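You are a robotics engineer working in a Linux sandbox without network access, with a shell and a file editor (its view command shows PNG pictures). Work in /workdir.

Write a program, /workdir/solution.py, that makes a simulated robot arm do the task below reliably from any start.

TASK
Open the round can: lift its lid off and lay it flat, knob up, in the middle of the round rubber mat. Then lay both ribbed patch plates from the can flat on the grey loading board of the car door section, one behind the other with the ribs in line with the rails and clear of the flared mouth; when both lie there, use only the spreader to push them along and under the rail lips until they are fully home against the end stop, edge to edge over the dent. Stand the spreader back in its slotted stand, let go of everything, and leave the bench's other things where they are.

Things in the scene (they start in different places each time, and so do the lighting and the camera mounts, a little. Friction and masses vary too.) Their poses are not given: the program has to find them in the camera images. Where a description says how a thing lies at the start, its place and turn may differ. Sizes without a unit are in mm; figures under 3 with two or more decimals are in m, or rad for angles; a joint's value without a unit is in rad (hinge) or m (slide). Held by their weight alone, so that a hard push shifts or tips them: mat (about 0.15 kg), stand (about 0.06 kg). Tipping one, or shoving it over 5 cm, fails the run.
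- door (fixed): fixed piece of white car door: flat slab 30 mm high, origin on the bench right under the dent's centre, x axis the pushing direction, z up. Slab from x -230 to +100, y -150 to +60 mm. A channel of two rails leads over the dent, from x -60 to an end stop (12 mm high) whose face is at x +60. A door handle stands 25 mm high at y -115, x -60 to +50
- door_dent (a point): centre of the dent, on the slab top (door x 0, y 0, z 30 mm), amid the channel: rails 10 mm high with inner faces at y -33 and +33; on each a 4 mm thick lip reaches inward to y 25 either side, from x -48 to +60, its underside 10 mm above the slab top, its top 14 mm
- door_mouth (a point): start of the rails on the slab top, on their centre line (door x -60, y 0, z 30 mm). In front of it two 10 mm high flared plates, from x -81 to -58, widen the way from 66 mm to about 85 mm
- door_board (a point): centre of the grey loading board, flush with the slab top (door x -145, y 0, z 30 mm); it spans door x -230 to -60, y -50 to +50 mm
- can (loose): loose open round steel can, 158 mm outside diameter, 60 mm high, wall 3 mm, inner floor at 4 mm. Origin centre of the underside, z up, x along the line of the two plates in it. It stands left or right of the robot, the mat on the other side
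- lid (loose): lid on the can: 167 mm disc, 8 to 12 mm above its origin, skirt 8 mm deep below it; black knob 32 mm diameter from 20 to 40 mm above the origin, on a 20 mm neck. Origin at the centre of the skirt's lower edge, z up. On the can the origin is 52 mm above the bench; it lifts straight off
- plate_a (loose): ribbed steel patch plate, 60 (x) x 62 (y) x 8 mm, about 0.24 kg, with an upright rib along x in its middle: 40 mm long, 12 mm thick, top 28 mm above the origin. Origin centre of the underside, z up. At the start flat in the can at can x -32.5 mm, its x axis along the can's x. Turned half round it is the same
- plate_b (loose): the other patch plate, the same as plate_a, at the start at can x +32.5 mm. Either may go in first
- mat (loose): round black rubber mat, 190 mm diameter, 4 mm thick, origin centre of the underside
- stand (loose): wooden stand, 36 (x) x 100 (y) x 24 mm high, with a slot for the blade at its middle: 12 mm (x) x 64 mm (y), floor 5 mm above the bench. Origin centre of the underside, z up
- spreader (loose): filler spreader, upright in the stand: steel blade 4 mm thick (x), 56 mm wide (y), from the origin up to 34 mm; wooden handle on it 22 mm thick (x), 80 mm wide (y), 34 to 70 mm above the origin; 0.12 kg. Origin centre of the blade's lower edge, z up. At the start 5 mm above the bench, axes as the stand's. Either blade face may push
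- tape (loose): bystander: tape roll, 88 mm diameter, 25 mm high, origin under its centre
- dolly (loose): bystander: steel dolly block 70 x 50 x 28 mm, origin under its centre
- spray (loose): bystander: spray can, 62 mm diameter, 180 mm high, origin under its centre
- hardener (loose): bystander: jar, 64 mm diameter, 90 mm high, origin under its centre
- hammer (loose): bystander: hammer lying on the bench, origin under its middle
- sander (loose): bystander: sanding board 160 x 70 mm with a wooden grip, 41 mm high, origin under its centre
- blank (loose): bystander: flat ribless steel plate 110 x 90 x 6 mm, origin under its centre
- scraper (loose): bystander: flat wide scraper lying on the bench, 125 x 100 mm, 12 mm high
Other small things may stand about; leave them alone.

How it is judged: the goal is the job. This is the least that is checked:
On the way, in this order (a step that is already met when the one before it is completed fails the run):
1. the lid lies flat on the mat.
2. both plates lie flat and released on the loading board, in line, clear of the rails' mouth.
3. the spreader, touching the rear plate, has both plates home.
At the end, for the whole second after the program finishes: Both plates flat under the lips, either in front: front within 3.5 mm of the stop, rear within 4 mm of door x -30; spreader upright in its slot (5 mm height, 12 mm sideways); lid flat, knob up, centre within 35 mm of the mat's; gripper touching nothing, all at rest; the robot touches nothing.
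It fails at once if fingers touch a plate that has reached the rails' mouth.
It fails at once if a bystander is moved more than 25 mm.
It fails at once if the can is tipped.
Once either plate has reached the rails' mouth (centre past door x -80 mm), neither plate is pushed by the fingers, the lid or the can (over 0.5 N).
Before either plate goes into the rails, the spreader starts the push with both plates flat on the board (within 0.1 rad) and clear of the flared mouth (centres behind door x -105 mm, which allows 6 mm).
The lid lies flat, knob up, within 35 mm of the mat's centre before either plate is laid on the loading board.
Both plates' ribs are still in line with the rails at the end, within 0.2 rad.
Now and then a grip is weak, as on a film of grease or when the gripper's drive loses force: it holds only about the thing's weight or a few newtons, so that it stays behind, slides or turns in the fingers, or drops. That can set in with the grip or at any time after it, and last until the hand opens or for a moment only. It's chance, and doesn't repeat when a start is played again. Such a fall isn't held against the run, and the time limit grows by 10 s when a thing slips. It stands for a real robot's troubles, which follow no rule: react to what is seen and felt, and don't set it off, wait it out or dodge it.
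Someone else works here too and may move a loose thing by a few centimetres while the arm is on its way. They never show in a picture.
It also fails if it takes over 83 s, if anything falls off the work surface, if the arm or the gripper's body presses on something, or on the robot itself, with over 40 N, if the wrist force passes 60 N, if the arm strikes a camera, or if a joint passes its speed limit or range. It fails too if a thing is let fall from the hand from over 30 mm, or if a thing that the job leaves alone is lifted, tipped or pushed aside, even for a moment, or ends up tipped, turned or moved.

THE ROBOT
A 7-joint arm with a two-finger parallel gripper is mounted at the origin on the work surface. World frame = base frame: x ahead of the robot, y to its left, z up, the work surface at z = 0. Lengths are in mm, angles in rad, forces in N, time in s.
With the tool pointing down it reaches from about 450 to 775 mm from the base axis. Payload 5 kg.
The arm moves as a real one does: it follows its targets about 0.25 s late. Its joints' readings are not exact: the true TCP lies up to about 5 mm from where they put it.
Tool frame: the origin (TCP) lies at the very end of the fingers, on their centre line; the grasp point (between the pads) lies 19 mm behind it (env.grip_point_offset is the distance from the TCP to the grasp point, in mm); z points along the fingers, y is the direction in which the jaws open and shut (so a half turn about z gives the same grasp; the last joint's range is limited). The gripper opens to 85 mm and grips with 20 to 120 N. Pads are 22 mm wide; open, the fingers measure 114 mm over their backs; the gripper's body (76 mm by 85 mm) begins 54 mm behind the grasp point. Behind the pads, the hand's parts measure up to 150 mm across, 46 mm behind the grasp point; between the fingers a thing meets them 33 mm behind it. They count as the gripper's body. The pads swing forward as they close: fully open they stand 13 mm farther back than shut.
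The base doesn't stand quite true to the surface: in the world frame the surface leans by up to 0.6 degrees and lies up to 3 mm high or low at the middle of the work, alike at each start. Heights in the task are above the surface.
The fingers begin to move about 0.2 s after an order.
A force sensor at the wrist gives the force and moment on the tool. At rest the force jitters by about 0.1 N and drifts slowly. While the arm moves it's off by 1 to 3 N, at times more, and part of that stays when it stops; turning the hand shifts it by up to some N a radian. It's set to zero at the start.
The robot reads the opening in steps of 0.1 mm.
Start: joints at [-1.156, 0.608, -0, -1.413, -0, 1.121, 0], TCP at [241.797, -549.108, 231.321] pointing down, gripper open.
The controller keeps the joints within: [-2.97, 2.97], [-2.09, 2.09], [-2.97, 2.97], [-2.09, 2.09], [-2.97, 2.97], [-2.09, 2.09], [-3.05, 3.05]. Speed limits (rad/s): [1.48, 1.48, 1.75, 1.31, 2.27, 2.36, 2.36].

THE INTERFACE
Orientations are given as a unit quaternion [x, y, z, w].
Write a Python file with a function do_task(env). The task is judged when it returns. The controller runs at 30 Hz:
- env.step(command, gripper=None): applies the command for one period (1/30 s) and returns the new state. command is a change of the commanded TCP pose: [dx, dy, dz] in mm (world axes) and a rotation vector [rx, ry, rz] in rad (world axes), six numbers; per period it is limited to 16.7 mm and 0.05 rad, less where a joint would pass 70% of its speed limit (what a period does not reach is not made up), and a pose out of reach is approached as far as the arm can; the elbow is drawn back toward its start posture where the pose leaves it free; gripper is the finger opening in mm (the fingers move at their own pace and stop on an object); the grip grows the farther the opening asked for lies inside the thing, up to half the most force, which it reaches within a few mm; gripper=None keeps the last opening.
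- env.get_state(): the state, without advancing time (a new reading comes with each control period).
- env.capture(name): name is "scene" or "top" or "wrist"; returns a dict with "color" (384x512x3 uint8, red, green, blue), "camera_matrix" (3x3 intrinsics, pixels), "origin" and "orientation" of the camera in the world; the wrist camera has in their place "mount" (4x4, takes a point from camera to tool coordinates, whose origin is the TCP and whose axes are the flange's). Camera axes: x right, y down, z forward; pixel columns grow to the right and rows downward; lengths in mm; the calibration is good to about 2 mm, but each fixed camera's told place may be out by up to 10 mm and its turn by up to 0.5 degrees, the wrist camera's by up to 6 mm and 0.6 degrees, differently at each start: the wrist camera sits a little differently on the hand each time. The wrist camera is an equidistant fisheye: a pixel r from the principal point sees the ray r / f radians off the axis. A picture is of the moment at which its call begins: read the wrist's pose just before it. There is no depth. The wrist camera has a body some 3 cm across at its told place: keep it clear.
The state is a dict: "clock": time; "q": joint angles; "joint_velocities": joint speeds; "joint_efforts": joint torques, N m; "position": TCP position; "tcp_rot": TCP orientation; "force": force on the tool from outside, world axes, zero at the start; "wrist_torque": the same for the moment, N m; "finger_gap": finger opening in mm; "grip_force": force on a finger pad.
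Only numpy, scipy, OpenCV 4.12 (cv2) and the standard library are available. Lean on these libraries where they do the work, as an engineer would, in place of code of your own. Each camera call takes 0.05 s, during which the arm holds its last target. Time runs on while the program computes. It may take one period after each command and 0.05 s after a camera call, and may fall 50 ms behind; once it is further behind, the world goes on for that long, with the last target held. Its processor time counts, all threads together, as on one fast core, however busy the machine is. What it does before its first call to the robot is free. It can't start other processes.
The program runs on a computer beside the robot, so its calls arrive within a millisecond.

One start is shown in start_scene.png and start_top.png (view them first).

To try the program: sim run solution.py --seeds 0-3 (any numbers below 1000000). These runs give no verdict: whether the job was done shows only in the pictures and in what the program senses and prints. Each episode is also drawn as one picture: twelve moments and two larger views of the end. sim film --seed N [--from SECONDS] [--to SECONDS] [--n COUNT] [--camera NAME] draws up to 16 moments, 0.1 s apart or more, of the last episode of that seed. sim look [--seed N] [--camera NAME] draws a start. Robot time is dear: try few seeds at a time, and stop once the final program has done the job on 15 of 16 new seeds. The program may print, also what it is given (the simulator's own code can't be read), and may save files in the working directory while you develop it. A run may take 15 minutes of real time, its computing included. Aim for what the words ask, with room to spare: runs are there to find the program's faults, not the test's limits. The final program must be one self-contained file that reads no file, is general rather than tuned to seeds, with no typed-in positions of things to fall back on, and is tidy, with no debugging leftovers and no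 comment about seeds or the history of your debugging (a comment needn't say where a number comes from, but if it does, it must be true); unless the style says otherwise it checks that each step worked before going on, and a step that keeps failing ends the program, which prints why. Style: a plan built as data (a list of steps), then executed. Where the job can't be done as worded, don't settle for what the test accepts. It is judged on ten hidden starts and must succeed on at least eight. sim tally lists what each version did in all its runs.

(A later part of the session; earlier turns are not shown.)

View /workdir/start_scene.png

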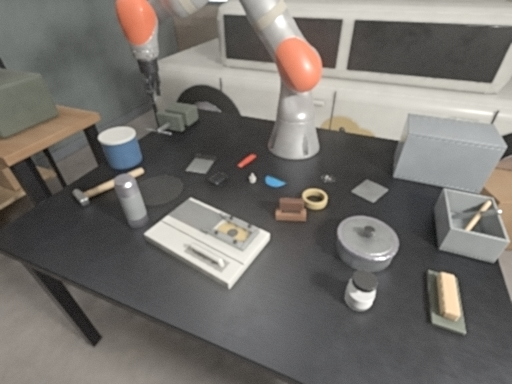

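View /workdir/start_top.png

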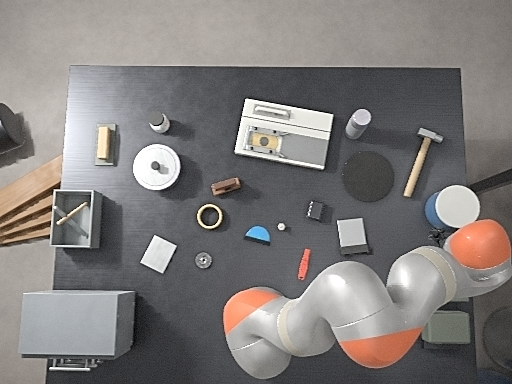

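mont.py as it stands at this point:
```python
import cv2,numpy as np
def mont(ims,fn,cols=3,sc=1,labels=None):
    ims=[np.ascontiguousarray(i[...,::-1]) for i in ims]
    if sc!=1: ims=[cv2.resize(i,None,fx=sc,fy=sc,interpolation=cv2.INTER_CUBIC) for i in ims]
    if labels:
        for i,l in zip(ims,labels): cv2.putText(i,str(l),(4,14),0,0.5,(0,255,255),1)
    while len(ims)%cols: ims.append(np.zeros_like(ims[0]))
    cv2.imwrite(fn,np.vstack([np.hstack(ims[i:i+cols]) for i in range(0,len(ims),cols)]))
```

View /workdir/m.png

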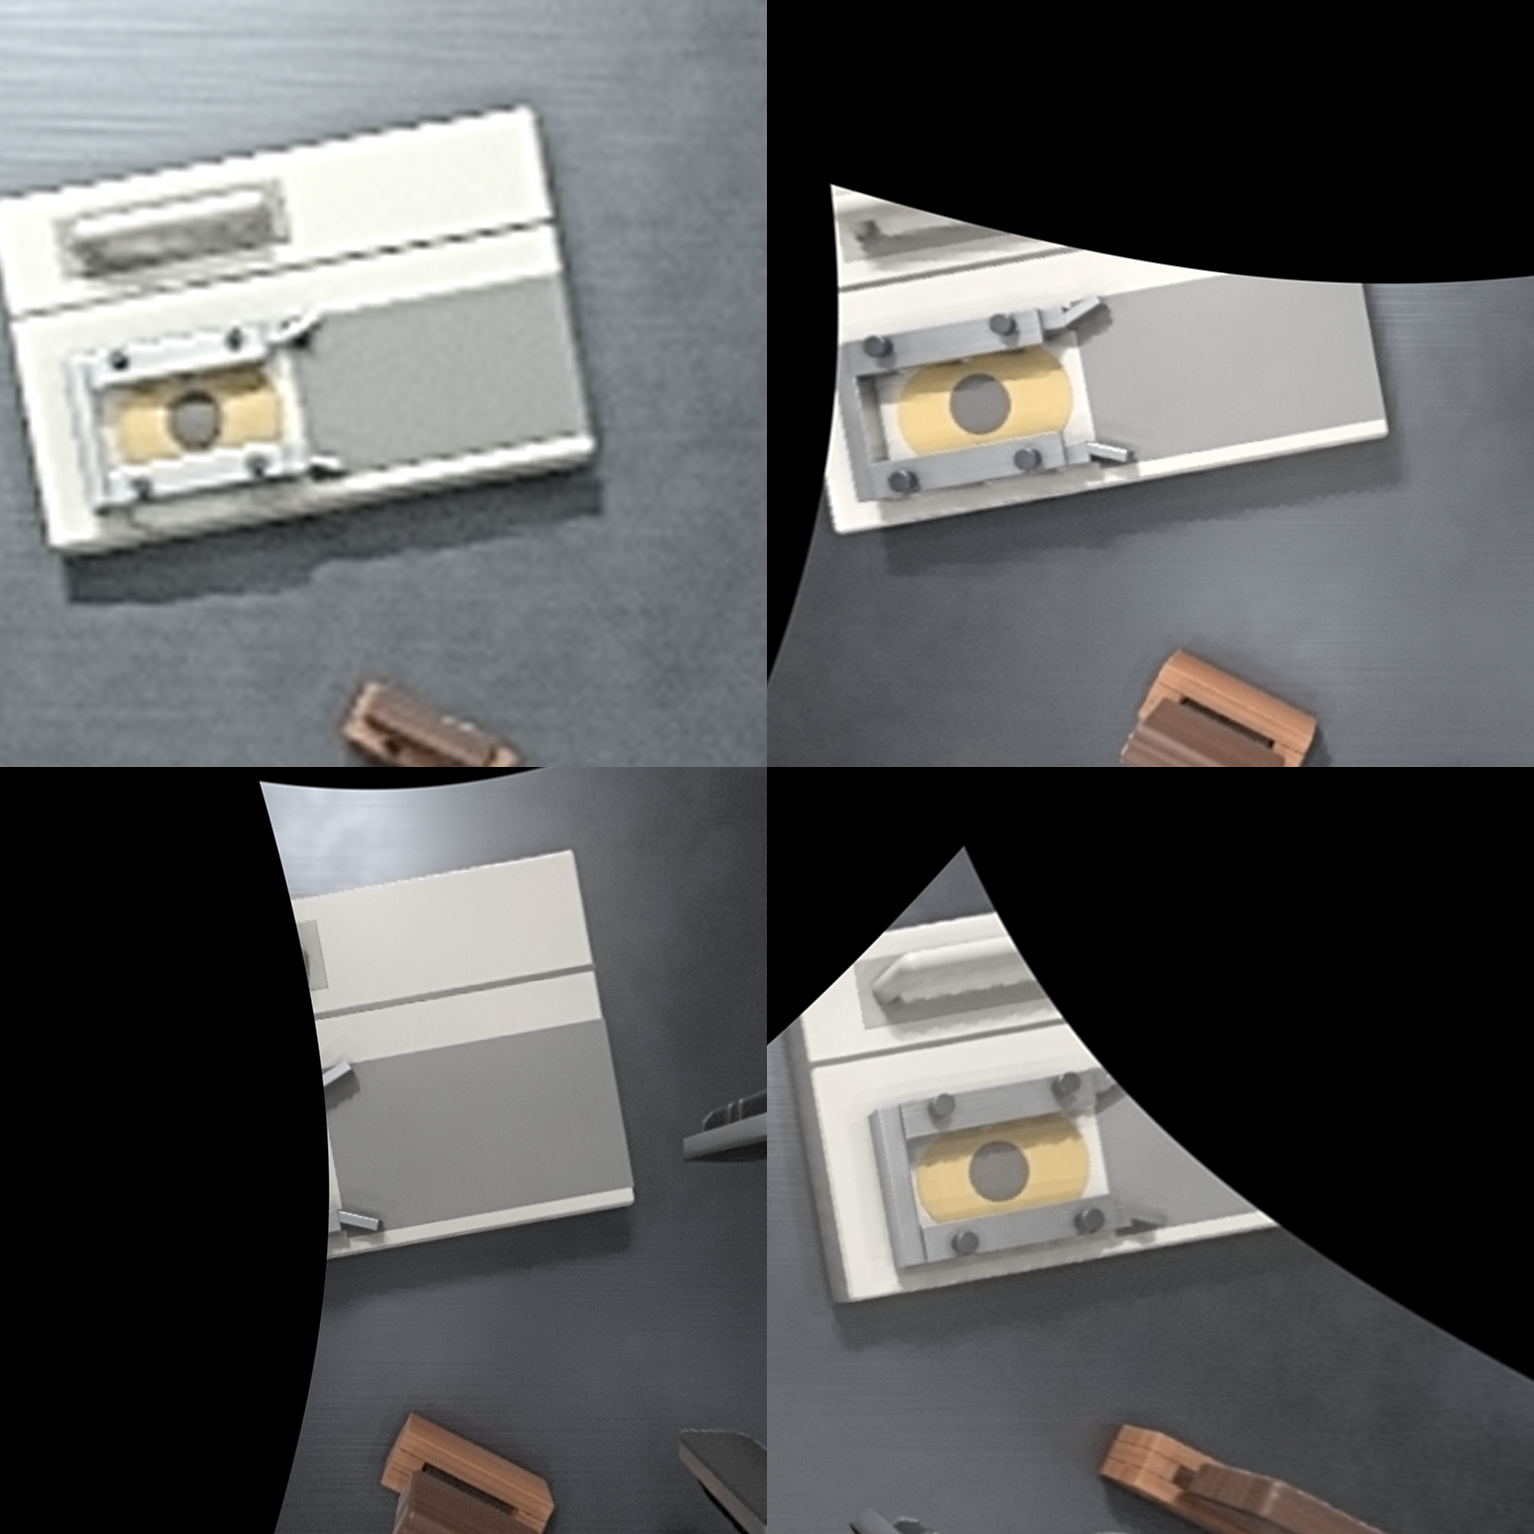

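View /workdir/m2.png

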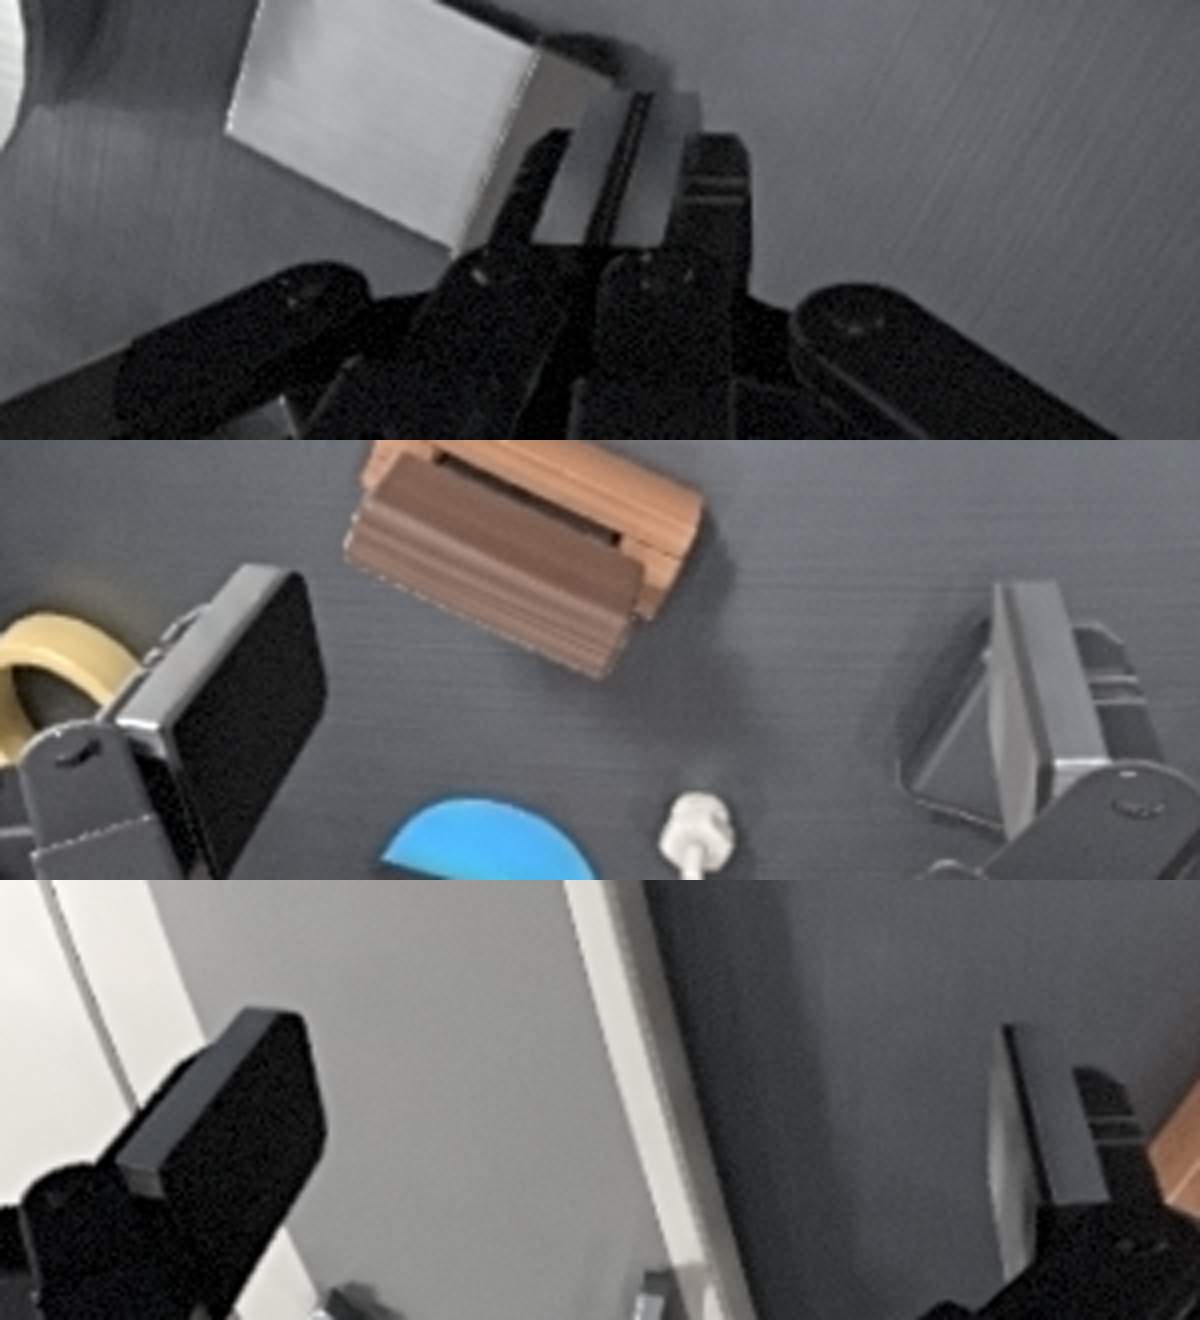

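```bash
cd /workdir; mkdir -p looks; for s in $(seq 10 39); do sim look --seed $s --camera top | awk '{print $2}' | xargs -I{} mv {} looks/top_$s.png; done; ls looks | wc -l
cat > p_vision.py <<'E'
import cv2
import numpy as np
from scipy import fft
from scipy.spatial.transform import Rotation

cv2.setNumThreads(1)


# ---------------------------------------------------------------- poses (4x4, mm)

def pose(xyz=(0, 0, 0), yaw=0.0):
    c, s = np.cos(yaw), np.sin(yaw)
    return np.array([[c, -s, 0, xyz[0]], [s, c, 0, xyz[1]], [0, 0, 1, xyz[2]], [0, 0, 0, 1.0]])


def pose_of(xyz, rotation):
    m = pose(xyz)
    m[:3, :3] = rotation.as_matrix()
    return m


def nudged(m, twist):
    """m moved by a shift and a rotation vector, both in its own axes."""
    return m @ pose_of(twist[:3], Rotation.from_rotvec(twist[3:]))


def apply(m, points):
    return np.asarray(points, float) @ m[:3, :3].T + m[:3, 3]


def yaw_of(m):
    return np.arctan2(m[1, 0], m[0, 0])


def wrap(angle, period=2 * np.pi):
    return (angle + period / 2) % period - period / 2


# ---------------------------------------------------------------- outlines

def line(a, b, step=3.0):
    """Rows of (point, direction) along a straight edge."""
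    a, b = np.array(a, float), np.array(b, float)
    length = np.linalg.norm(b - a)
    n = max(2, round(length / step))
    u = (np.arange(n)[:, None] + 0.5) / n
    return np.hstack([a + u * (b - a), np.tile((b - a) / length, (n, 1))])


def rectangle(x0, x1, y0, y1, z, step=3.0):
    c = [(x0, y0, z), (x1, y0, z), (x1, y1, z), (x0, y1, z)]
    return np.vstack([line(c[i], c[(i + 1) % 4], step) for i in range(4)])


def circle(radius, z, step=3.0):
    a = np.linspace(0, 2 * np.pi, round(2 * np.pi * radius / step), endpoint=False)
    c, s = np.cos(a), np.sin(a)
    return np.column_stack([radius * c, radius * s, 0 * a + z, -s, c, 0 * a])


class View:
    """One picture with the pose of its camera."""

    def __init__(self, shot, tool, mount=None):
        self.rgb = shot["color"]
        k = np.asarray(shot["camera_matrix"])
        self.focal, self.centre = np.array([k[0, 0], k[1, 1]]), k[:2, 2]
        self.fisheye = "mount" in shot
        self.tool = tool
        if self.fisheye:
            self.camera = tool @ (np.asarray(shot["mount"]) if mount is None else mount)
        else:
            self.camera = pose_of(shot["origin"], Rotation.from_quat(shot["orientation"]))
        rgb = self.rgb.astype(np.float32)
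        mix = np.array([[0.30, 0.59, 0.11], [1.5, 0, -1.5], [0.75, -1.5, 0.75]], np.float32)
        self.channels = cv2.GaussianBlur(cv2.transform(rgb, mix), (0, 0), 0.7)

    def project(self, points, camera=None):
        camera = self.camera if camera is None else camera
        q = (points - camera[:3, 3]) @ camera[:3, :3]
        if self.fisheye:
            r = np.hypot(q[..., 0], q[..., 1]) + 1e-9
            scale = np.arctan2(r, q[..., 2]) / r
        else:
            scale = 1 / q[..., 2]
        return q[..., :2] * scale[..., None] * self.focal + self.centre

    def sample(self, pixels):
        return cv2.remap(self.channels, pixels.astype(np.float32), None, cv2.INTER_LINEAR,
                         borderMode=cv2.BORDER_REPLICATE)

    def sees(self, pixels):
        h, w = self.rgb.shape[:2]
        u, v = pixels[..., 0], pixels[..., 1]
        return (u > 3) & (u < w - 4) & (v > 3) & (v < h - 4)


def search(view, outline, centre, reach, yaws, cell, contrast=6.0):
    """Best level pose of an outline within `reach` of `centre`, and its score (0 to 1)."""
    size = np.linalg.norm(outline[:, :2], axis=1).max()
    n = fft.next_fast_len(int(2 * (reach + size) / cell) + 4)
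    axis = (np.arange(n) - n // 2) * cell
    gx, gy = np.meshgrid(axis, axis, indexing="ij")
    layers = []
    for z in np.unique(outline[:, 2]):
        pixels = view.project(np.stack([gx, gy, 0 * gx + z], -1) + centre)
        flat = view.sample(pixels)
        du, dv = (cv2.Sobel(flat, cv2.CV_32F, *order, scale=0.125) for order in ((0, 1), (1, 0)))
        xx, yy, xy = ((a * b).sum(-1) for a, b in ((du, du), (dv, dv), (du, dv)))
        field = (yy - xx - 2j * xy) / (xx + yy + contrast ** 2) * view.sees(pixels)
        layers.append((fft.fft2(field), outline[outline[:, 2] == z]))
    outside = np.hypot(gx, gy) > reach
    best = (None, -1.0)
    for yaw in yaws:
        turn = np.exp(1j * yaw)
        spectrum = 0
        for field, edges in layers:
            at = (edges[:, 0] + 1j * edges[:, 1]) * turn / cell
            stamp = np.zeros((n, n), np.complex64)
            np.add.at(stamp, (np.rint(at.real).astype(int), np.rint(at.imag).astype(int)),
                      ((edges[:, 3] + 1j * edges[:, 4]) * turn) ** 2)
            spectrum = spectrum + field * fft.fft2(stamp).conj()
        score = fft.ifft2(spectrum).real / len(outline)
        score[outside] = -1
        i = np.unravel_index(score.argmax(), score.shape)
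        if score[i] > best[1]:
            best = (pose(np.add(centre, (gx[i], gy[i], 0)), yaw), float(score[i]))
    return best
E
cat > t_top.py <<'E'
from p_vision import *
import pickle,glob,time
from mont import mont
log,caps=pickle.load(open('data/probe1.pkl','rb'))
c=dict(caps[0][3])
DOOR=np.vstack([rectangle(-230,100,-150,60,30),line((-230,-50,30),(-85,-50,30)),line((-230,50,30),(-85,50,30)),circle(16,30)])
LID=np.vstack([circle(83.5,12),circle(16,40,1)])
MAT=circle(95,4)
STAND=np.vstack([rectangle(-18,18,-50,50,24),rectangle(-11,11,-40,40,75)])
ims=[]
for f in sorted(glob.glob('looks/top*')):
    c['color']=cv2.imread(f)[...,::-1].copy(); v=View(c,None); im=cv2.resize(c['color'],None,fx=1.5,fy=1.5)
    out=[];t=time.process_time()
    for sh,cen,reach,yaws,cell,con in [(DOOR,(550,0,0),300,np.arange(0,6.28,.05),5,15),(LID,(450,0,52),500,[0],3,10),(MAT,(450,0,0),500,[0],3,2),(STAND,(500,0,0),250,np.arange(0,3.14,.1),3,12)]:
        p,s=search(v,sh,cen,reach,yaws,cell,con)
        out.append('%5.0f %5.0f %5.2f s%.2f t%.2f|'%(p[0,3],p[1,3],yaw_of(p),s,time.process_time()-t));t=time.process_time()
        for u in v.project(apply(p,sh[::2,:3])): cv2.circle(im,tuple(((u+.5)*1.5).astype(int)),0,(255,0,0))
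    print(f[-6:-4],*out); ims.append(im[110:400,130:700])
mont(ims[:15],'m.png',3);mont(ims[15:],'m2.png',3)
E
python3 t_top.py
```

View /workdir/m.png

```text
30
10   640    40  1.40 s0.81 t0.11|   492  -339  0.00 s0.86 t0.07|   501  -345  0.00 s0.78 t0.04|   443   -33  2.80 s0.49 t0.05|
11   630   110  1.35 s0.83 t0.11|   459   273  0.00 s0.88 t0.07|   471   279  0.00 s0.76 t0.04|   407   105  0.30 s0.53 t0.05|
12   610    75  1.40 s0.81 t0.11|   510  -264  0.00 s0.90 t0.07|   477   459  0.00 s0.89 t0.03|   719    36  3.00 s0.53 t0.05|
13   705   170  1.45 s0.84 t0.11|   504   384  0.00 s0.82 t0.06|   525   402  0.00 s0.73 t0.03|   662   162  3.00 s0.42 t0.05|
14   715   185  1.65 s0.78 t0.11|   525   384  0.00 s0.84 t0.07|   543   396  0.00 s0.81 t0.04|   449   -69  0.30 s0.50 t0.05|
15   720    60  1.35 s0.84 t0.11|   489   354  0.00 s0.87 t0.06|   507   363  0.00 s0.73 t0.03|   677    54  2.90 s0.42 t0.05|
16   660   165  1.50 s0.84 t0.12|   483   417  0.00 s0.87 t0.06|   411  -366  0.00 s0.73 t0.03|   410    69  0.10 s0.59 t0.05|
17   680   135  1.50 s0.74 t0.11|   483   339  0.00 s0.80 t0.05|   495   345  0.00 s0.79 t0.03|   464    57  2.60 s0.54 t0.04|
18   670   130  1.40 s0.84 t0.11|   450   453  0.00 s0.84 t0.05|   462   465  0.00 s0.72 t0.03|   440   150  2.90 s0.47 t0.04|
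19   710    50  1.35 s0.80 t0.10|   564   303  0.00 s0.84 t0.05|   579   309  0.00 s0.80 t0.03|   710   132  1.40 s0.45 t0.04|
20   700    60  1.55 s0.82 t0.09|   480  -306  0.00 s0.85 t0.05|   555   375  0.00 s0.83 t0.03|   689   144  1.60 s0.46 t0.04|
21   685    50  1.55 s0.79 t0.11|   540   270  0.00 s0.78 t0.05|   549   285  0.00 s0.79 t0.03|   458    27  3.00 s0.49 t0.04|
22   700    90  1.50 s0.72 t0.10|   564  -282  0.00 s0.88 t0.05|   582  -288  0.00 s0.82 t0.03|   419   -12  0.10 s0.57 t0.05|
23   710   -20  1.35 s0.81 t0.11|   537   252  0.00 s0.88 t0.06|   549   258  0.00 s0.80 t0.03|   455   -12  2.70 s0.52 t0.05|
24   680   -10  1.55 s0.80 t0.11|   624   360  0.00 s0.85 t0.05|   636   378  0.00 s0.86 t0.03|   467   -72  2.70 s0.56 t0.04|
25   655   180  1.75 s0.81 t0.10|   543  -363  0.00 s0.85 t0.05|   570   402  0.00 s0.90 t0.03|   503   -90  0.40 s0.49 t0.04|
26   665    15  1.60 s0.84 t0.10|   561   240  0.00 s0.81 t0.05|   516  -375  0.00 s0.88 t0.03|   650    99  1.60 s0.46 t0.05|
27   645   -10  1.45 s0.84 t0.12|   597   351  0.00 s0.83 t0.05|   606   366  0.00 s0.76 t0.03|   467    63  0.10 s0.51 t0.04|
28   605   160  1.35 s0.87 t0.10|   501   375  0.00 s0.84 t0.05|   507   393  0.00 s0.80 t0.03|   395    84  0.20 s0.53 t0.04|
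29   595   110  1.50 s0.79 t0.11|   423   234  0.00 s0.87 t0.05|   477  -411  0.00 s0.93 t0.03|   413    27  0.00 s0.52 t0.04|
30   685    95  1.60 s0.77 t0.11|   453  -300  0.00 s0.91 t0.06|   417   393  0.00 s0.93 t0.03|   389  -105  0.00 s0.50 t0.05|
31   690   105  1.50 s0.86 t0.11|   501   291  0.00 s0.85 t0.05|   516  -354  0.00 s0.81 t0.03|   389   183  0.00 s0.49 t0.04|
32   705   190  1.50 s0.77 t0.09|   612  -207  0.00 s0.83 t0.05|   495   261  0.00 s0.93 t0.03|   455    15  3.00 s0.53 t0.04|
33   730    85  1.45 s0.68 t0.10|   486  -234  0.00 s0.86 t0.05|   492  -243  0.00 s0.80 t0.03|   482    27  0.00 s0.48 t0.04|
34   555   175  1.60 s0.85 t0.09|   456   477  0.00 s0.78 t0.05|   492  -306  0.00 s0.86 t0.03|   656   189  0.00 s0.52 t0.04|
35   630    30  1.75 s0.80 t0.09|   456  -345  0.00 s0.81 t0.06|   399   378  0.00 s0.89 t0.03|   419   -69  0.20 s0.47 t0.04|
36   600   -15  1.50 s0.87 t0.10|   405  -429  0.00 s0.79 t0.05|   528   369  0.00 s0.92 t0.03|   716    -9  3.10 s0.47 t0.04|
37   655   160  1.65 s0.84 t0.10|   414  -288  0.00 s0.88 t0.05|   420  -291  0.00 s0.79 t0.03|   392  -138  2.40 s0.55 t0.04|
38   675    85  1.60 s0.85 t0.10|   543  -393  0.00 s0.83 t0.06|   582   321  0.00 s0.78 t0.03|   488    39  0.30 s0.55 t0.04|
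39   695    75  1.50 s0.84 t0.10|   603   285  0.00 s0.89 t0.06|   615   300  0.00 s0.81 t0.03|   422   144  0.00 s0.53 t0.04|
```

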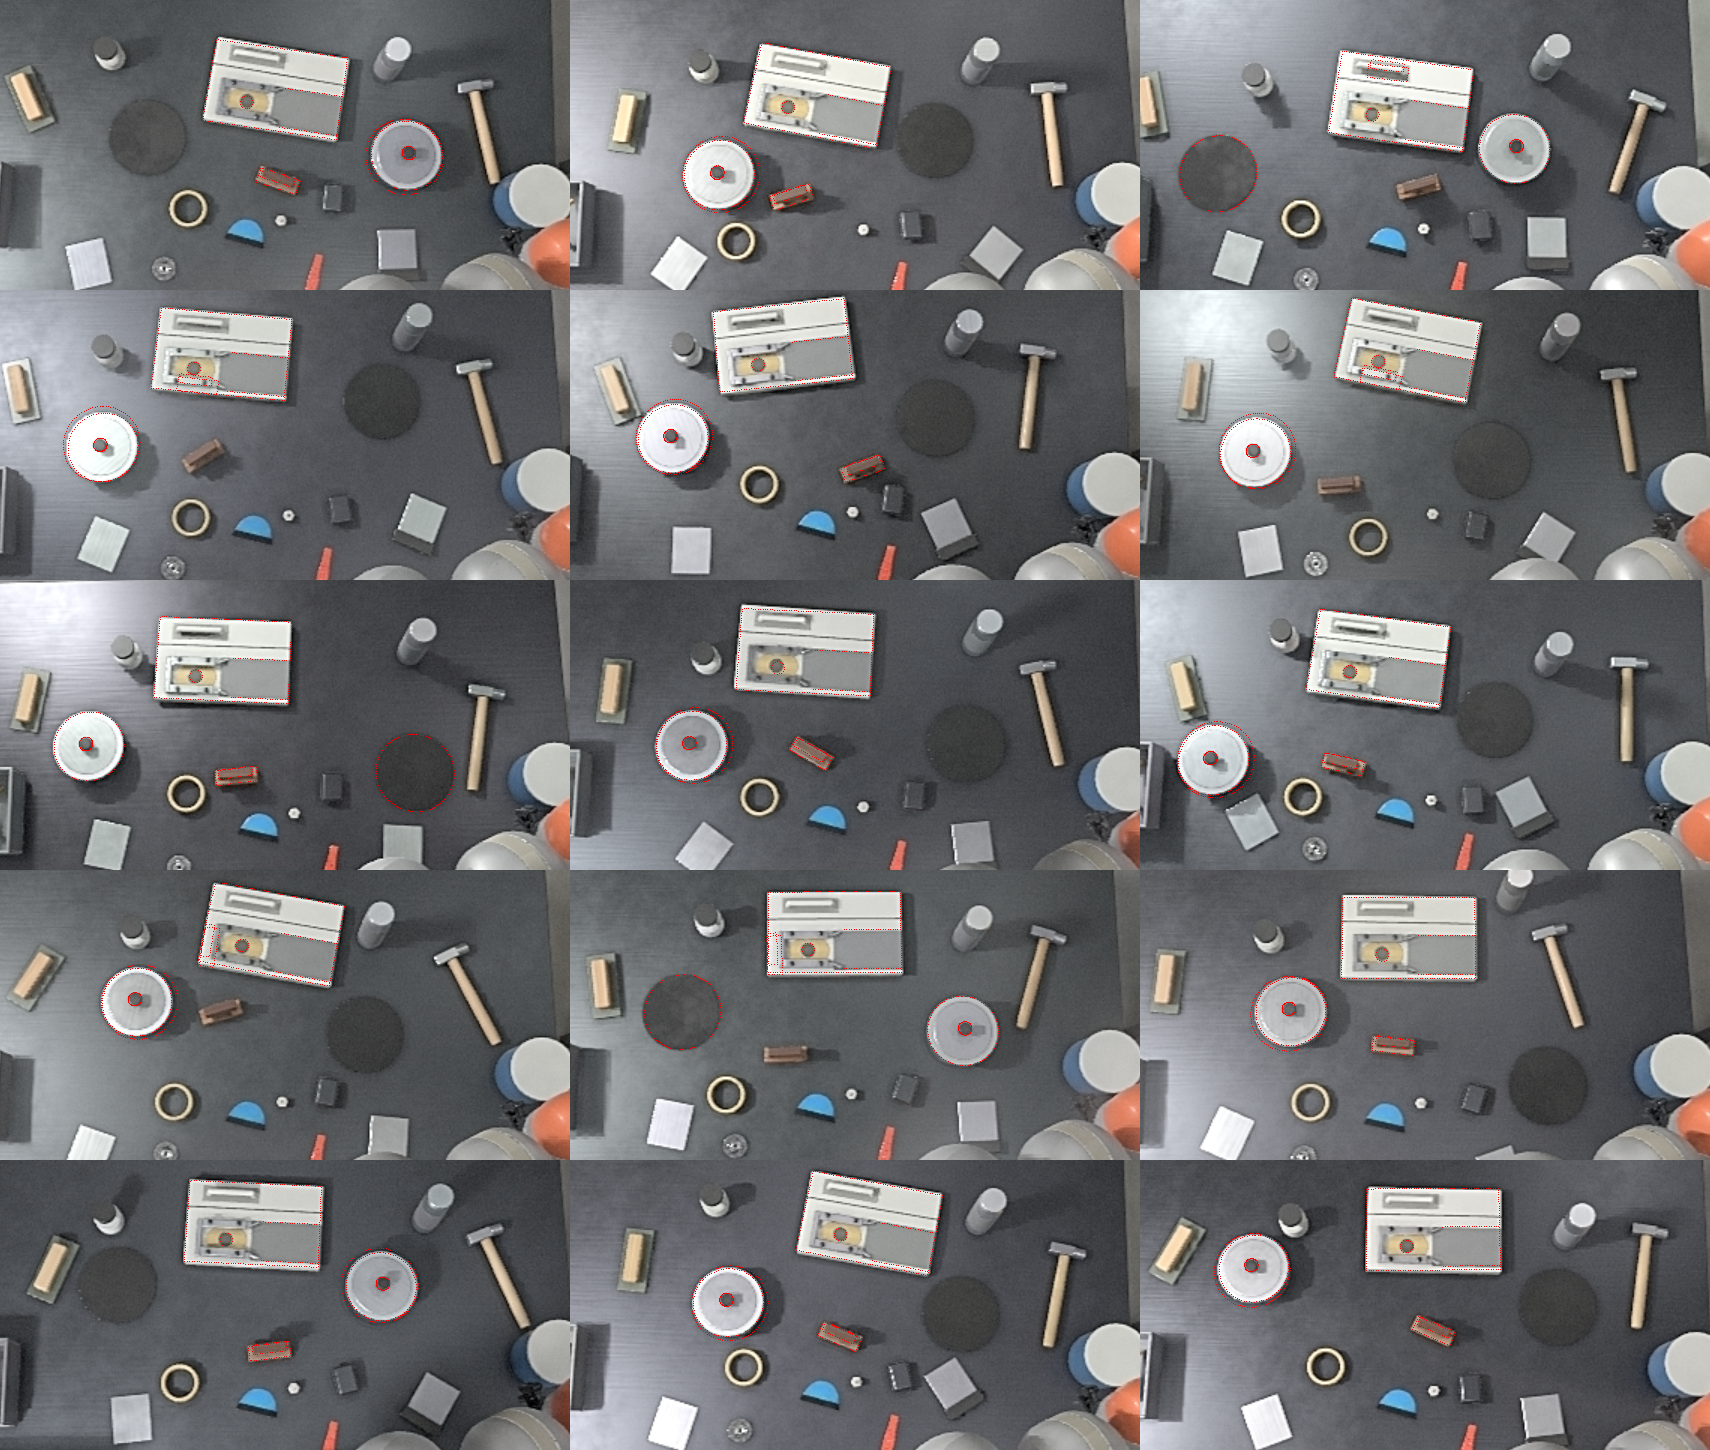

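```bash
cd /workdir; python3 - <<'E'
s=open('p_vision.py').read()
s=s.replace("[[0.30, 0.59, 0.11], [1.5, 0, -1.5], [0.75, -1.5, 0.75]]","[[0.30, 0.59, 0.11], [1.5, -1.5, 0], [0, 1.5, -1.5]]")
s=s.replace("cell, contrast=6.0):","cell, contrast=6.0, gains=(1, 1, 1)):").replace("flat = view.sample(pixels)","flat = view.sample(pixels) * np.float32(gains)")
s=s.replace("from scipy import fft\n","from scipy import fft\nfrom scipy.optimize import least_squares\n")
s+='''

def find_edges(view, camera, where, outline, reach, contrast=2.0):
    """For outline points: the nearest clear edge across them, within `reach` pixels.

    Returns the points that found one, the pixels found and the normals there."""
    points = outline[:, :3]
    at = view.project(apply(where, points), camera)
    along = view.project(apply(where, points + outline[:, 3:6]), camera) - at
    along /= np.linalg.norm(along, axis=1, keepdims=True) + 1e-9
    normal = along[:, ::-1] * (1, -1)
    offsets = np.arange(-reach - 1, reach + 1.1, 0.5)
    across = at[:, None] + offsets[:, None] * normal[:, None]
    profile = sum(view.sample(across + k * along[:, None]) for k in (-1.5, 0, 1.5)) / 3
    slope = np.linalg.norm(profile[:, 2:] - profile[:, :-2], axis=2)
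    left, mid, right = slope[:, :-2], slope[:, 1:-1], slope[:, 2:]
    offsets = offsets[2:-2]
    merit = np.sqrt(mid) * np.exp(-0.5 * (offsets / reach) ** 2)
    merit *= (mid >= left) & (mid > right) & (mid > contrast)
    rows, peak = np.arange(len(at)), merit.argmax(1)
    a, b, c = left[rows, peak], mid[rows, peak], right[rows, peak]
    shift = offsets[peak] + 0.25 * (a - c) / np.minimum(a - 2 * b + c, -1e-6)
    ok = (merit[rows, peak] > 0) & view.sees(at)
    return points[ok], (at + shift[:, None] * normal)[ok], normal[ok]


def fit(view, outline, guess, spread, reaches=(6, 3, 2)):
    twist = np.zeros(6)
    for reach in reaches:
        points, found, normal = find_edges(view, view.camera, nudged(guess, twist * spread), outline, reach)
        def errors(t):
            e = ((view.project(apply(nudged(guess, t * spread), points)) - found) * normal).sum(1)
            return np.r_[e, t]
        r = least_squares(errors, twist, loss="soft_l1", f_scale=0.5, max_nfev=8)
        twist = r.x
    return nudged(guess, twist * spread), (np.abs(r.fun[:-6]) < 1).sum() / len(outline)
'''
open('p_vision.py','w').write(s)
s=open('t_top.py').read()
s=s.replace("for sh,cen,reach,yaws,cell,con in","for k,(sh,cen,reach,yaws,cell,con) in enumerate(").replace("3,12)]:","3,8)]):")
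s=s.replace("        p,s=search(v,sh,cen,reach,yaws,cell,con)","        if k==2: cen=(450,-np.sign(p[1,3])*380,0);reach=280\n        p,s=search(v,sh,cen,reach,yaws,cell,con,(0,1,0) if k==3 else (1,1,1))")
open('t_top.py','w').write(s)
E
python3 t_top.py
cat > probe2_main.py <<'E'

import pickle
DOOR=np.vstack([rectangle(-230,100,-150,60,30),line((-230,-50,30),(-85,-50,30)),line((-230,50,30),(-85,50,30)),circle(16,30)])
LID=np.vstack([circle(83.5,12),circle(16,40,1)])
MAT=circle(95,4)
STAND=np.vstack([rectangle(-18,18,-50,50,24),rectangle(-11,11,-40,40,75)])
def do_task(env):
    np.set_printoptions(precision=2,suppress=True)
    log=[];caps=[]
    def cap(n,tag):
        s=env.get_state(); c=env.capture(n); caps.append((tag,n,s,c)); return View(c,pose_of(s['position'],Rotation.from_quat(s['tcp_rot'])))
    s=env.get_state();st=dict(p=np.array(s['position']),y=-1.156)
    def step(d,g=None):
        s=env.step(d,g);st['p']=st['p']+d[:3];st['y']+=d[5];log.append((st['p'],s));return s
    def go(p,yaw=None,g=None,hold=15):
        yaw=st['y'] if yaw is None else yaw
        d=np.r_[np.array(p)-st['p'],0,0,yaw-st['y']]
        n=int(30*max(.5,1.5*np.linalg.norm(d[:3])/330,1.5*abs(d[5])/1.3));u=np.linspace(0,1,n+1)
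        for k in np.diff(u*u*(3-2*u)): step(d*k,g)
        for i in range(hold): s=step(np.zeros(6),g)
        s=log[-1][1];print(round(s['clock'],1),np.array(p),s['position'],s['force'],s['finger_gap'],s['grip_force'])
    def touch(v,dist):
        f0=log[-1][1]['force'][2]
        for i in range(int(dist/v*30)):
            s=step(np.r_[0,0,-v/30,0,0,0])
            if s['force'][2]-f0>4:break
        step(np.r_[0,0,s['position'][2]-st['p'][2],0,0,0])
        for i in range(15):step(np.zeros(6))
        for p,s in log[-24:]:print('  ',p[2].round(2),s['position'][2].round(2),s['force'])
    try:
        v=cap('top','start')
        door,_=search(v,DOOR,(550,0,0),300,np.arange(0,6.28,.05),5,15)
        lid,_=search(v,LID,(450,0,52),500,[0],3,10)
        mat,_=search(v,MAT,(450,-np.sign(lid[1,3])*380,0),280,[0],3,2)
        stand,_=search(v,STAND,(500,0,0),250,np.arange(0,3.14,.1),3,8,(0,1,0))
        dy=yaw_of(door)
        go([500,-250,260],-.5)
        P=apply(door,(-140,-30,110))
        go(P,dy-np.pi);cap('wrist','d-pi')
        go(P,dy-np.pi/2);cap('wrist','d-pi/2')
        go(P,dy);cap('wrist','d0')
        P=apply(door,(-150,-10,70))
        go(P,dy);cap('wrist','g85')
        for g in (60,35,12,0): go(P,dy,g,6);cap('wrist','g%d'%g)
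        go(apply(door,(-150,0,42)));touch(15,25);cap('wrist','touch')
        go(apply(door,(-150,0,160)),g=85)
        az=np.arctan2(lid[1,3],lid[0,3])
        go(lid[:3,3]+(-30,0,110),az);v=cap('wrist','lid')
        lid,s=search(v,LID,lid[:3,3],60,[0],1.5);lid,q=fit(v,LID,lid,np.r_[20,20,10,.01,.01,1e-4]);print(lid[:3,3],s,q)
        L=lid[:3,3]
        go(np.r_[L[:2],115]);cap('wrist','lid2')
        go(np.r_[L[:2],72]);go(st['p'],g=0,hold=10);cap('wrist','lidgrip')
        go(np.r_[L[:2],150]);cap('wrist','lidup')
        go(apply(door,(-80,0,150)),0,hold=0)
        go(mat[:3,3]+(0,0,120),-az);cap('wrist','lidmat');cap('top','lidmat')
        go(mat[:3,3]+(0,0,38));touch(15,30);go(st['p'],g=85,hold=5);go(mat[:3,3]+(0,0,150));cap('wrist','placed');cap('top','placed')
        go(apply(door,(-80,0,150)),0,hold=0)
        go(np.r_[L[:2]-(30,0),130],az);cap('wrist','can1')
        go(np.r_[L[:2],85],az,g=35);cap('wrist','can2')
        go(np.r_[L[:2],85],az-np.sign(az)*1.5);cap('wrist','can3')
        go(np.r_[L[:2],150],hold=0)
        sy=wrap(yaw_of(stand)+np.pi/2-dy,np.pi)+dy
        go(apply(stand,(0,0,130)),sy,g=60);cap('wrist','stand1')
        go(apply(stand,(0,0,100))-50*np.r_[np.cos(sy),np.sin(sy),0],sy);cap('wrist','stand2')
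    finally:
        pickle.dump((log,caps),open('/workdir/data/probe2_%d.pkl'%abs(caps[0][3]['origin'][0]*10),'wb'))
E
cat p_vision.py probe2_main.py > probe2.py; sim run probe2.py --seeds 2; ls data
```

```text
10   640    40  1.40 s0.81 t0.10|   492  -339  0.00 s0.86 t0.06|   561   293  0.00 s0.65 t0.01|   323    45  2.90 s0.32 t0.04|
11   630   110  1.35 s0.83 t0.10|   459   273  0.00 s0.88 t0.07|   543  -251  0.00 s0.74 t0.01|   407   105  0.30 s0.25 t0.04|
12   610    75  1.40 s0.81 t0.11|   510  -264  0.00 s0.90 t0.06|   477   461  0.00 s0.88 t0.01|   299    39  2.90 s0.33 t0.04|
13   705   170  1.45 s0.84 t0.11|   504   384  0.00 s0.82 t0.06|   615  -296  0.00 s0.65 t0.01|   305    24  2.90 s0.30 t0.05|
14   715   185  1.65 s0.77 t0.10|   525   384  0.00 s0.84 t0.06|   402  -653  0.00 s0.53 t0.01|   317    42  2.90 s0.32 t0.05|
15   720    60  1.35 s0.84 t0.11|   489   354  0.00 s0.87 t0.06|   465  -215  0.00 s0.57 t0.01|   413   159  0.10 s0.22 t0.05|
16   660   165  1.50 s0.84 t0.11|   483   417  0.00 s0.87 t0.06|   414  -365  0.00 s0.72 t0.01|   287    15  2.90 s0.32 t0.04|
17   680   135  1.50 s0.74 t0.10|   483   339  0.00 s0.80 t0.06|   483  -332  0.00 s0.38 t0.01|   305    18  2.90 s0.32 t0.05|
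18   670   130  1.40 s0.84 t0.12|   450   453  0.00 s0.84 t0.05|   543  -227  0.00 s0.65 t0.01|   320    21  2.90 s0.32 t0.04|
19   710    50  1.35 s0.80 t0.10|   564   303  0.00 s0.84 t0.06|   483  -248  0.00 s0.68 t0.01|   293    42  2.90 s0.32 t0.04|
20   700    60  1.55 s0.82 t0.10|   480  -306  0.00 s0.85 t0.06|   555   377  0.00 s0.84 t0.01|   311    42  2.90 s0.34 t0.04|
21   685    50  1.55 s0.79 t0.10|   540   270  0.00 s0.78 t0.06|   354  -347  0.00 s0.78 t0.01|   287    45  2.90 s0.33 t0.04|
22   700    90  1.50 s0.72 t0.11|   564  -282  0.00 s0.88 t0.06|   597   356  0.00 s0.50 t0.01|   299    15  2.90 s0.35 t0.04|
23   710   -20  1.35 s0.81 t0.10|   537   252  0.00 s0.88 t0.06|   507  -314  0.00 s0.70 t0.01|   317    30  2.90 s0.34 t0.04|
24   680   -10  1.55 s0.80 t0.10|   624   360  0.00 s0.85 t0.06|   528  -374  0.00 s0.53 t0.01|   296    15  2.90 s0.34 t0.04|
25   655   180  1.75 s0.81 t0.10|   543  -363  0.00 s0.85 t0.06|   570   401  0.00 s0.91 t0.01|   320    33  3.00 s0.31 t0.04|
26   665    15  1.60 s0.84 t0.10|   561   240  0.00 s0.81 t0.06|   516  -377  0.00 s0.87 t0.01|   308    27  2.90 s0.32 t0.04|
27   645   -10  1.45 s0.84 t0.11|   597   351  0.00 s0.83 t0.06|   375  -284  0.00 s0.73 t0.01|   464    63  0.10 s0.29 t0.04|
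28   605   160  1.35 s0.87 t0.10|   501   375  0.00 s0.84 t0.07|   492  -266  0.00 s0.76 t0.01|   395    84  0.20 s0.28 t0.05|
29   595   110  1.50 s0.79 t0.10|   423   234  0.00 s0.87 t0.06|   477  -410  0.00 s0.92 t0.01|   413    27  0.00 s0.28 t0.04|
30   685    95  1.60 s0.77 t0.10|   453  -300  0.00 s0.91 t0.06|   417   395  0.00 s0.92 t0.01|   287    33  3.00 s0.32 t0.04|
31   690   105  1.50 s0.86 t0.11|   501   291  0.00 s0.85 t0.06|   516  -356  0.00 s0.80 t0.01|   290    48  2.90 s0.36 t0.04|
32   705   190  1.50 s0.77 t0.11|   612  -207  0.00 s0.83 t0.07|   495   263  0.00 s0.93 t0.01|   317    30  2.90 s0.35 t0.04|
33   730    85  1.45 s0.68 t0.10|   486  -234  0.00 s0.86 t0.06|   636   323  0.00 s0.50 t0.01|   317    21  2.90 s0.32 t0.04|
34   555   175  1.60 s0.84 t0.11|   456   477  0.00 s0.78 t0.06|   492  -305  0.00 s0.86 t0.01|   299    30  2.90 s0.33 t0.04|
35   630    30  1.75 s0.80 t0.10|   456  -345  0.00 s0.81 t0.07|   399   380  0.00 s0.87 t0.01|   293    24  2.90 s0.33 t0.04|
36   600   -15  1.50 s0.87 t0.11|   405  -429  0.00 s0.79 t0.06|   528   368  0.00 s0.92 t0.01|   422    12  0.10 s0.26 t0.05|
37   655   160  1.65 s0.84 t0.11|   414  -288  0.00 s0.88 t0.06|   375   248  0.00 s0.59 t0.01|   392  -138  2.40 s0.26 t0.05|
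38   675    85  1.60 s0.85 t0.10|   543  -393  0.00 s0.83 t0.06|   582   323  0.00 s0.79 t0.01|   317     6  2.70 s0.32 t0.04|
39   695    75  1.50 s0.84 t0.10|   603   285  0.00 s0.89 t0.05|   399  -653  0.00 s0.57 t0.01|   302    36  2.90 s0.34 t0.05|
seed 2: ran (44.28 s, 0.16 s of it while the program computed)
  peaks (forces smoothed over 0.04 s; joint_speed as a share of its limit): {'wrist_N': 55.41, 'joint_speed': 0.6}; upsets: ['mat was moved 19 mm at 26.4 s']
  printed:
    2.5 [ 500 -250  260] [ 499.72 -250.34  259.96] [ 0.1   0.13 -0.02] 85.44200000000001 0.0
    4.4 [ 625.77 -128.06  110.  ] [ 625.54 -128.28  110.26] [-0.04 -0.17  0.17] 85.44200000000001 0.0
    6.8 [ 625.77 -128.06  110.  ] [ 625.75 -128.06  109.99] [ 0.08  0.11 -0.09] 85.44200000000001 0.0
    9.1 [ 625.77 -128.06  110.  ] [ 625.74 -128.05  109.97] [-0.35  0.28 -0.  ] 85.44200000000001 0.0
    10.2 [ 604.36 -134.52   70.  ] [ 604.54 -134.44   70.34] [-0.33  0.29 -0.11] 85.44200000000001 0.0
    10.9 [ 604.36 -134.52   70.  ] [ 604.35 -134.52   69.99] [-0.26  0.07 -0.16] 59.976 0.0
    11.7 [ 604.36 -134.52   70.  ] [ 604.35 -134.52   70.  ] [-0.34  0.17  0.05] 34.986000000000004 0.0
    12.4 [ 604.36 -134.52   70.  ] [ 604.35 -134.51   70.  ] [-0.35  0.2  -0.09] 12.019 0.0
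    13.2 [ 604.36 -134.52   70.  ] [ 604.35 -134.52   70.  ] [-0.39  0.19 -0.04] 0.0 0.0
    14.2 [ 594.5  -132.82   42.  ] [ 594.59 -132.83   42.25] [-0.36  0.24 -0.05] 0.0 0.0
       34.0 37.54 [-0.27  0.31  0.25]
       33.5 37.06 [-0.47  0.44  0.18]
       33.0 36.57 [-0.35  0.32 -0.12]
       32.5 36.08 [-0.46  0.23 -0.13]
       32.0 35.59 [-0.37  0.25 -0.06]
       31.5 35.09 [-0.61  0.28  0.18]
       31.0 34.59 [-0.58 -0.02 -0.03]
       30.5 34.22 [-6.33  1.46 25.1 ]
       34.22 34.12 [-10.72   2.58  41.3 ]
       34.22 34.01 [-15.18   3.51  56.27]
       34.22 34.0 [-16.9    4.03  59.09]
       34.22 34.07 [-15.22   3.73  50.02]
       34.22 34.13 [-13.25   3.31  42.13]
       34.22 34.17 [-11.57   3.    34.92]
       34.22 34.22 [-9.55  2.54 28.75]
       34.22 34.26 [-8.24  2.12 24.02]
       34.22 34.28 [-7.    1.83 20.03]
       34.22 34.31 [-5.88  1.62 17.05]
       34.22 34.32 [-5.14  1.47 14.63]
       34.22 34.34 [-4.61  1.43 12.71]
       34.22 34.35 [-4.04  1.21 11.38]
       34.22 34.36 [-3.63  1.22 10.33]
       34.22 34.36 [-3.52  1.11  9.55]
       34.22 34.37 [-3.28  1.19  8.92]
    16.6 [ 594.5  -132.82  160.  ] [ 594.58 -132.84  159.04] [-0.48  0.51  0.04] 84.966 0.0
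    19.6 [ 480. -444.  162.] [ 480.05 -443.8   161.97] [ 0.12  0.11 -0.23] 84.966 0.0
    [ 496.08 -445.66   51.88] 0.8938710689544678 0.8333333333333334
    20.6 [ 496.08 -445.66  115.  ] [ 495.9  -445.63  115.41] [0.14 0.19 0.03] 84.966 0.0
    21.7 [ 496.08 -445.66   72.  ] [ 496.06 -445.65   72.38] [-0.01 -0.05  0.19] 84.966 0.0
    22.5 [ 496.08 -445.66   72.  ] [ 496.23 -445.78   72.29] [-0.3   0.42  7.1 ] 30.107000000000003 59.097949862480164
    23.5 [ 496.08 -445.66  150.  ] [ 496.08 -445.66  149.24] [-0.03  0.   -0.99] 30.107000000000003 59.335033893585205
    25.4 [606.4  -63.84 150.  ] [600.37 -86.65 149.95] [ 0.03  1.33 -1.75] 29.750000000000004 62.045220136642456
    27.4 [471. 239. 120.] [471.18 238.53 120.01] [-0.5   0.39 -1.34] 29.750000000000004 62.21778631210327
    28.5 [471. 239.  38.] [470.95 238.99  38.71] [-0.17  0.53 -1.3 ] 29.750000000000004 62.21806526184082
       31.0 34.47 [-0.27  0.25 -0.97]
       30.5 34.0 [ 0.05  0.44 -0.79]
       30.0 33.51 [-0.19  0.24 -1.26]
       29.5 33.03 [-0.09 -0.04 -1.1 ]
       29.0 32.54 [-0.16  0.11 -1.41]
       28.5 32.05 [-0.24 -0.03 -1.05]
       28.0 31.56 [-0.45  0.01 -0.21]
       27.5 31.1 [-4.25 -1.55 19.96]
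       31.1 30.87 [-8.66 -3.62 37.83]
       31.1 30.68 [-12.61  -5.11  53.99]
       31.1 30.59 [-14.2   -5.79  58.59]
       31.1 30.65 [-12.95  -5.42  51.14]
       31.1 30.75 [-11.57  -4.81  43.58]
       31.1 30.83 [-10.25  -4.29  36.74]
       31.1 30.91 [-8.73 -3.64 30.8 ]
       31.1 30.98 [-7.66 -3.04 25.88]
       31.1 31.04 [-6.55 -2.55 21.9 ]
       31.1 31.08 [-6.13 -2.44 19.53]
       31.1 31.12 [-5.41 -2.07 16.98]
       31.1 31.15 [-4.85 -1.87 14.82]
       31.1 31.17 [-4.51 -1.76 13.11]
       31.1 31.18 [-4.19 -1.53 12.04]
       31.1 31.19 [-4.   -1.34 11.07]
       31.1 31.2 [-3.89 -1.23 10.6 ]
    30.4 [471.  239.   31.1] [471.  239.   31.1] [-0.23  0.29  0.16] 84.966 0.0
    31.4 [471. 239. 150.] [471.09 239.02 149.  ] [-0.13  0.25  0.32] 84.966 0.0
    33.0 [606.4  -63.84 150.  ] [595.96 -38.41 150.05] [ 0.19 -0.79 -0.04] 84.966 0.0
    35.4 [ 466.08 -445.66  130.  ] [ 466.23 -445.27  130.01] [-0.02  0.2  -0.01] 84.966 0.0
    36.4 [ 496.08 -445.66   85.  ] [ 495.79 -445.65   85.4 ] [-0.09 -0.04 -0.21] 34.986000000000004 0.0
    38.7 [ 496.08 -445.66   85.  ] [ 496.06 -445.66   84.99] [-0.28  0.35 -0.09] 34.986000000000004 0.0
    39.2 [ 496.08 -445.66  150.  ] [ 496.18 -445.89  121.07] [-0.5   0.46  0.45] 34.986000000000004 0.0
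    41.9 [434.  30. 130.] [434.06  29.64 130.02] [-0.41  0.26  0.  ] 59.976 0.0
    42.9 [422.04 -18.55 100.  ] [422.15 -18.1  100.27] [-0.4   0.21  0.03] 59.976 0.0
seed 2 drawn, picture: /workdir/pics/film_2_2.png
1 run
probe1.pkl
probe2_1754.pkl
```

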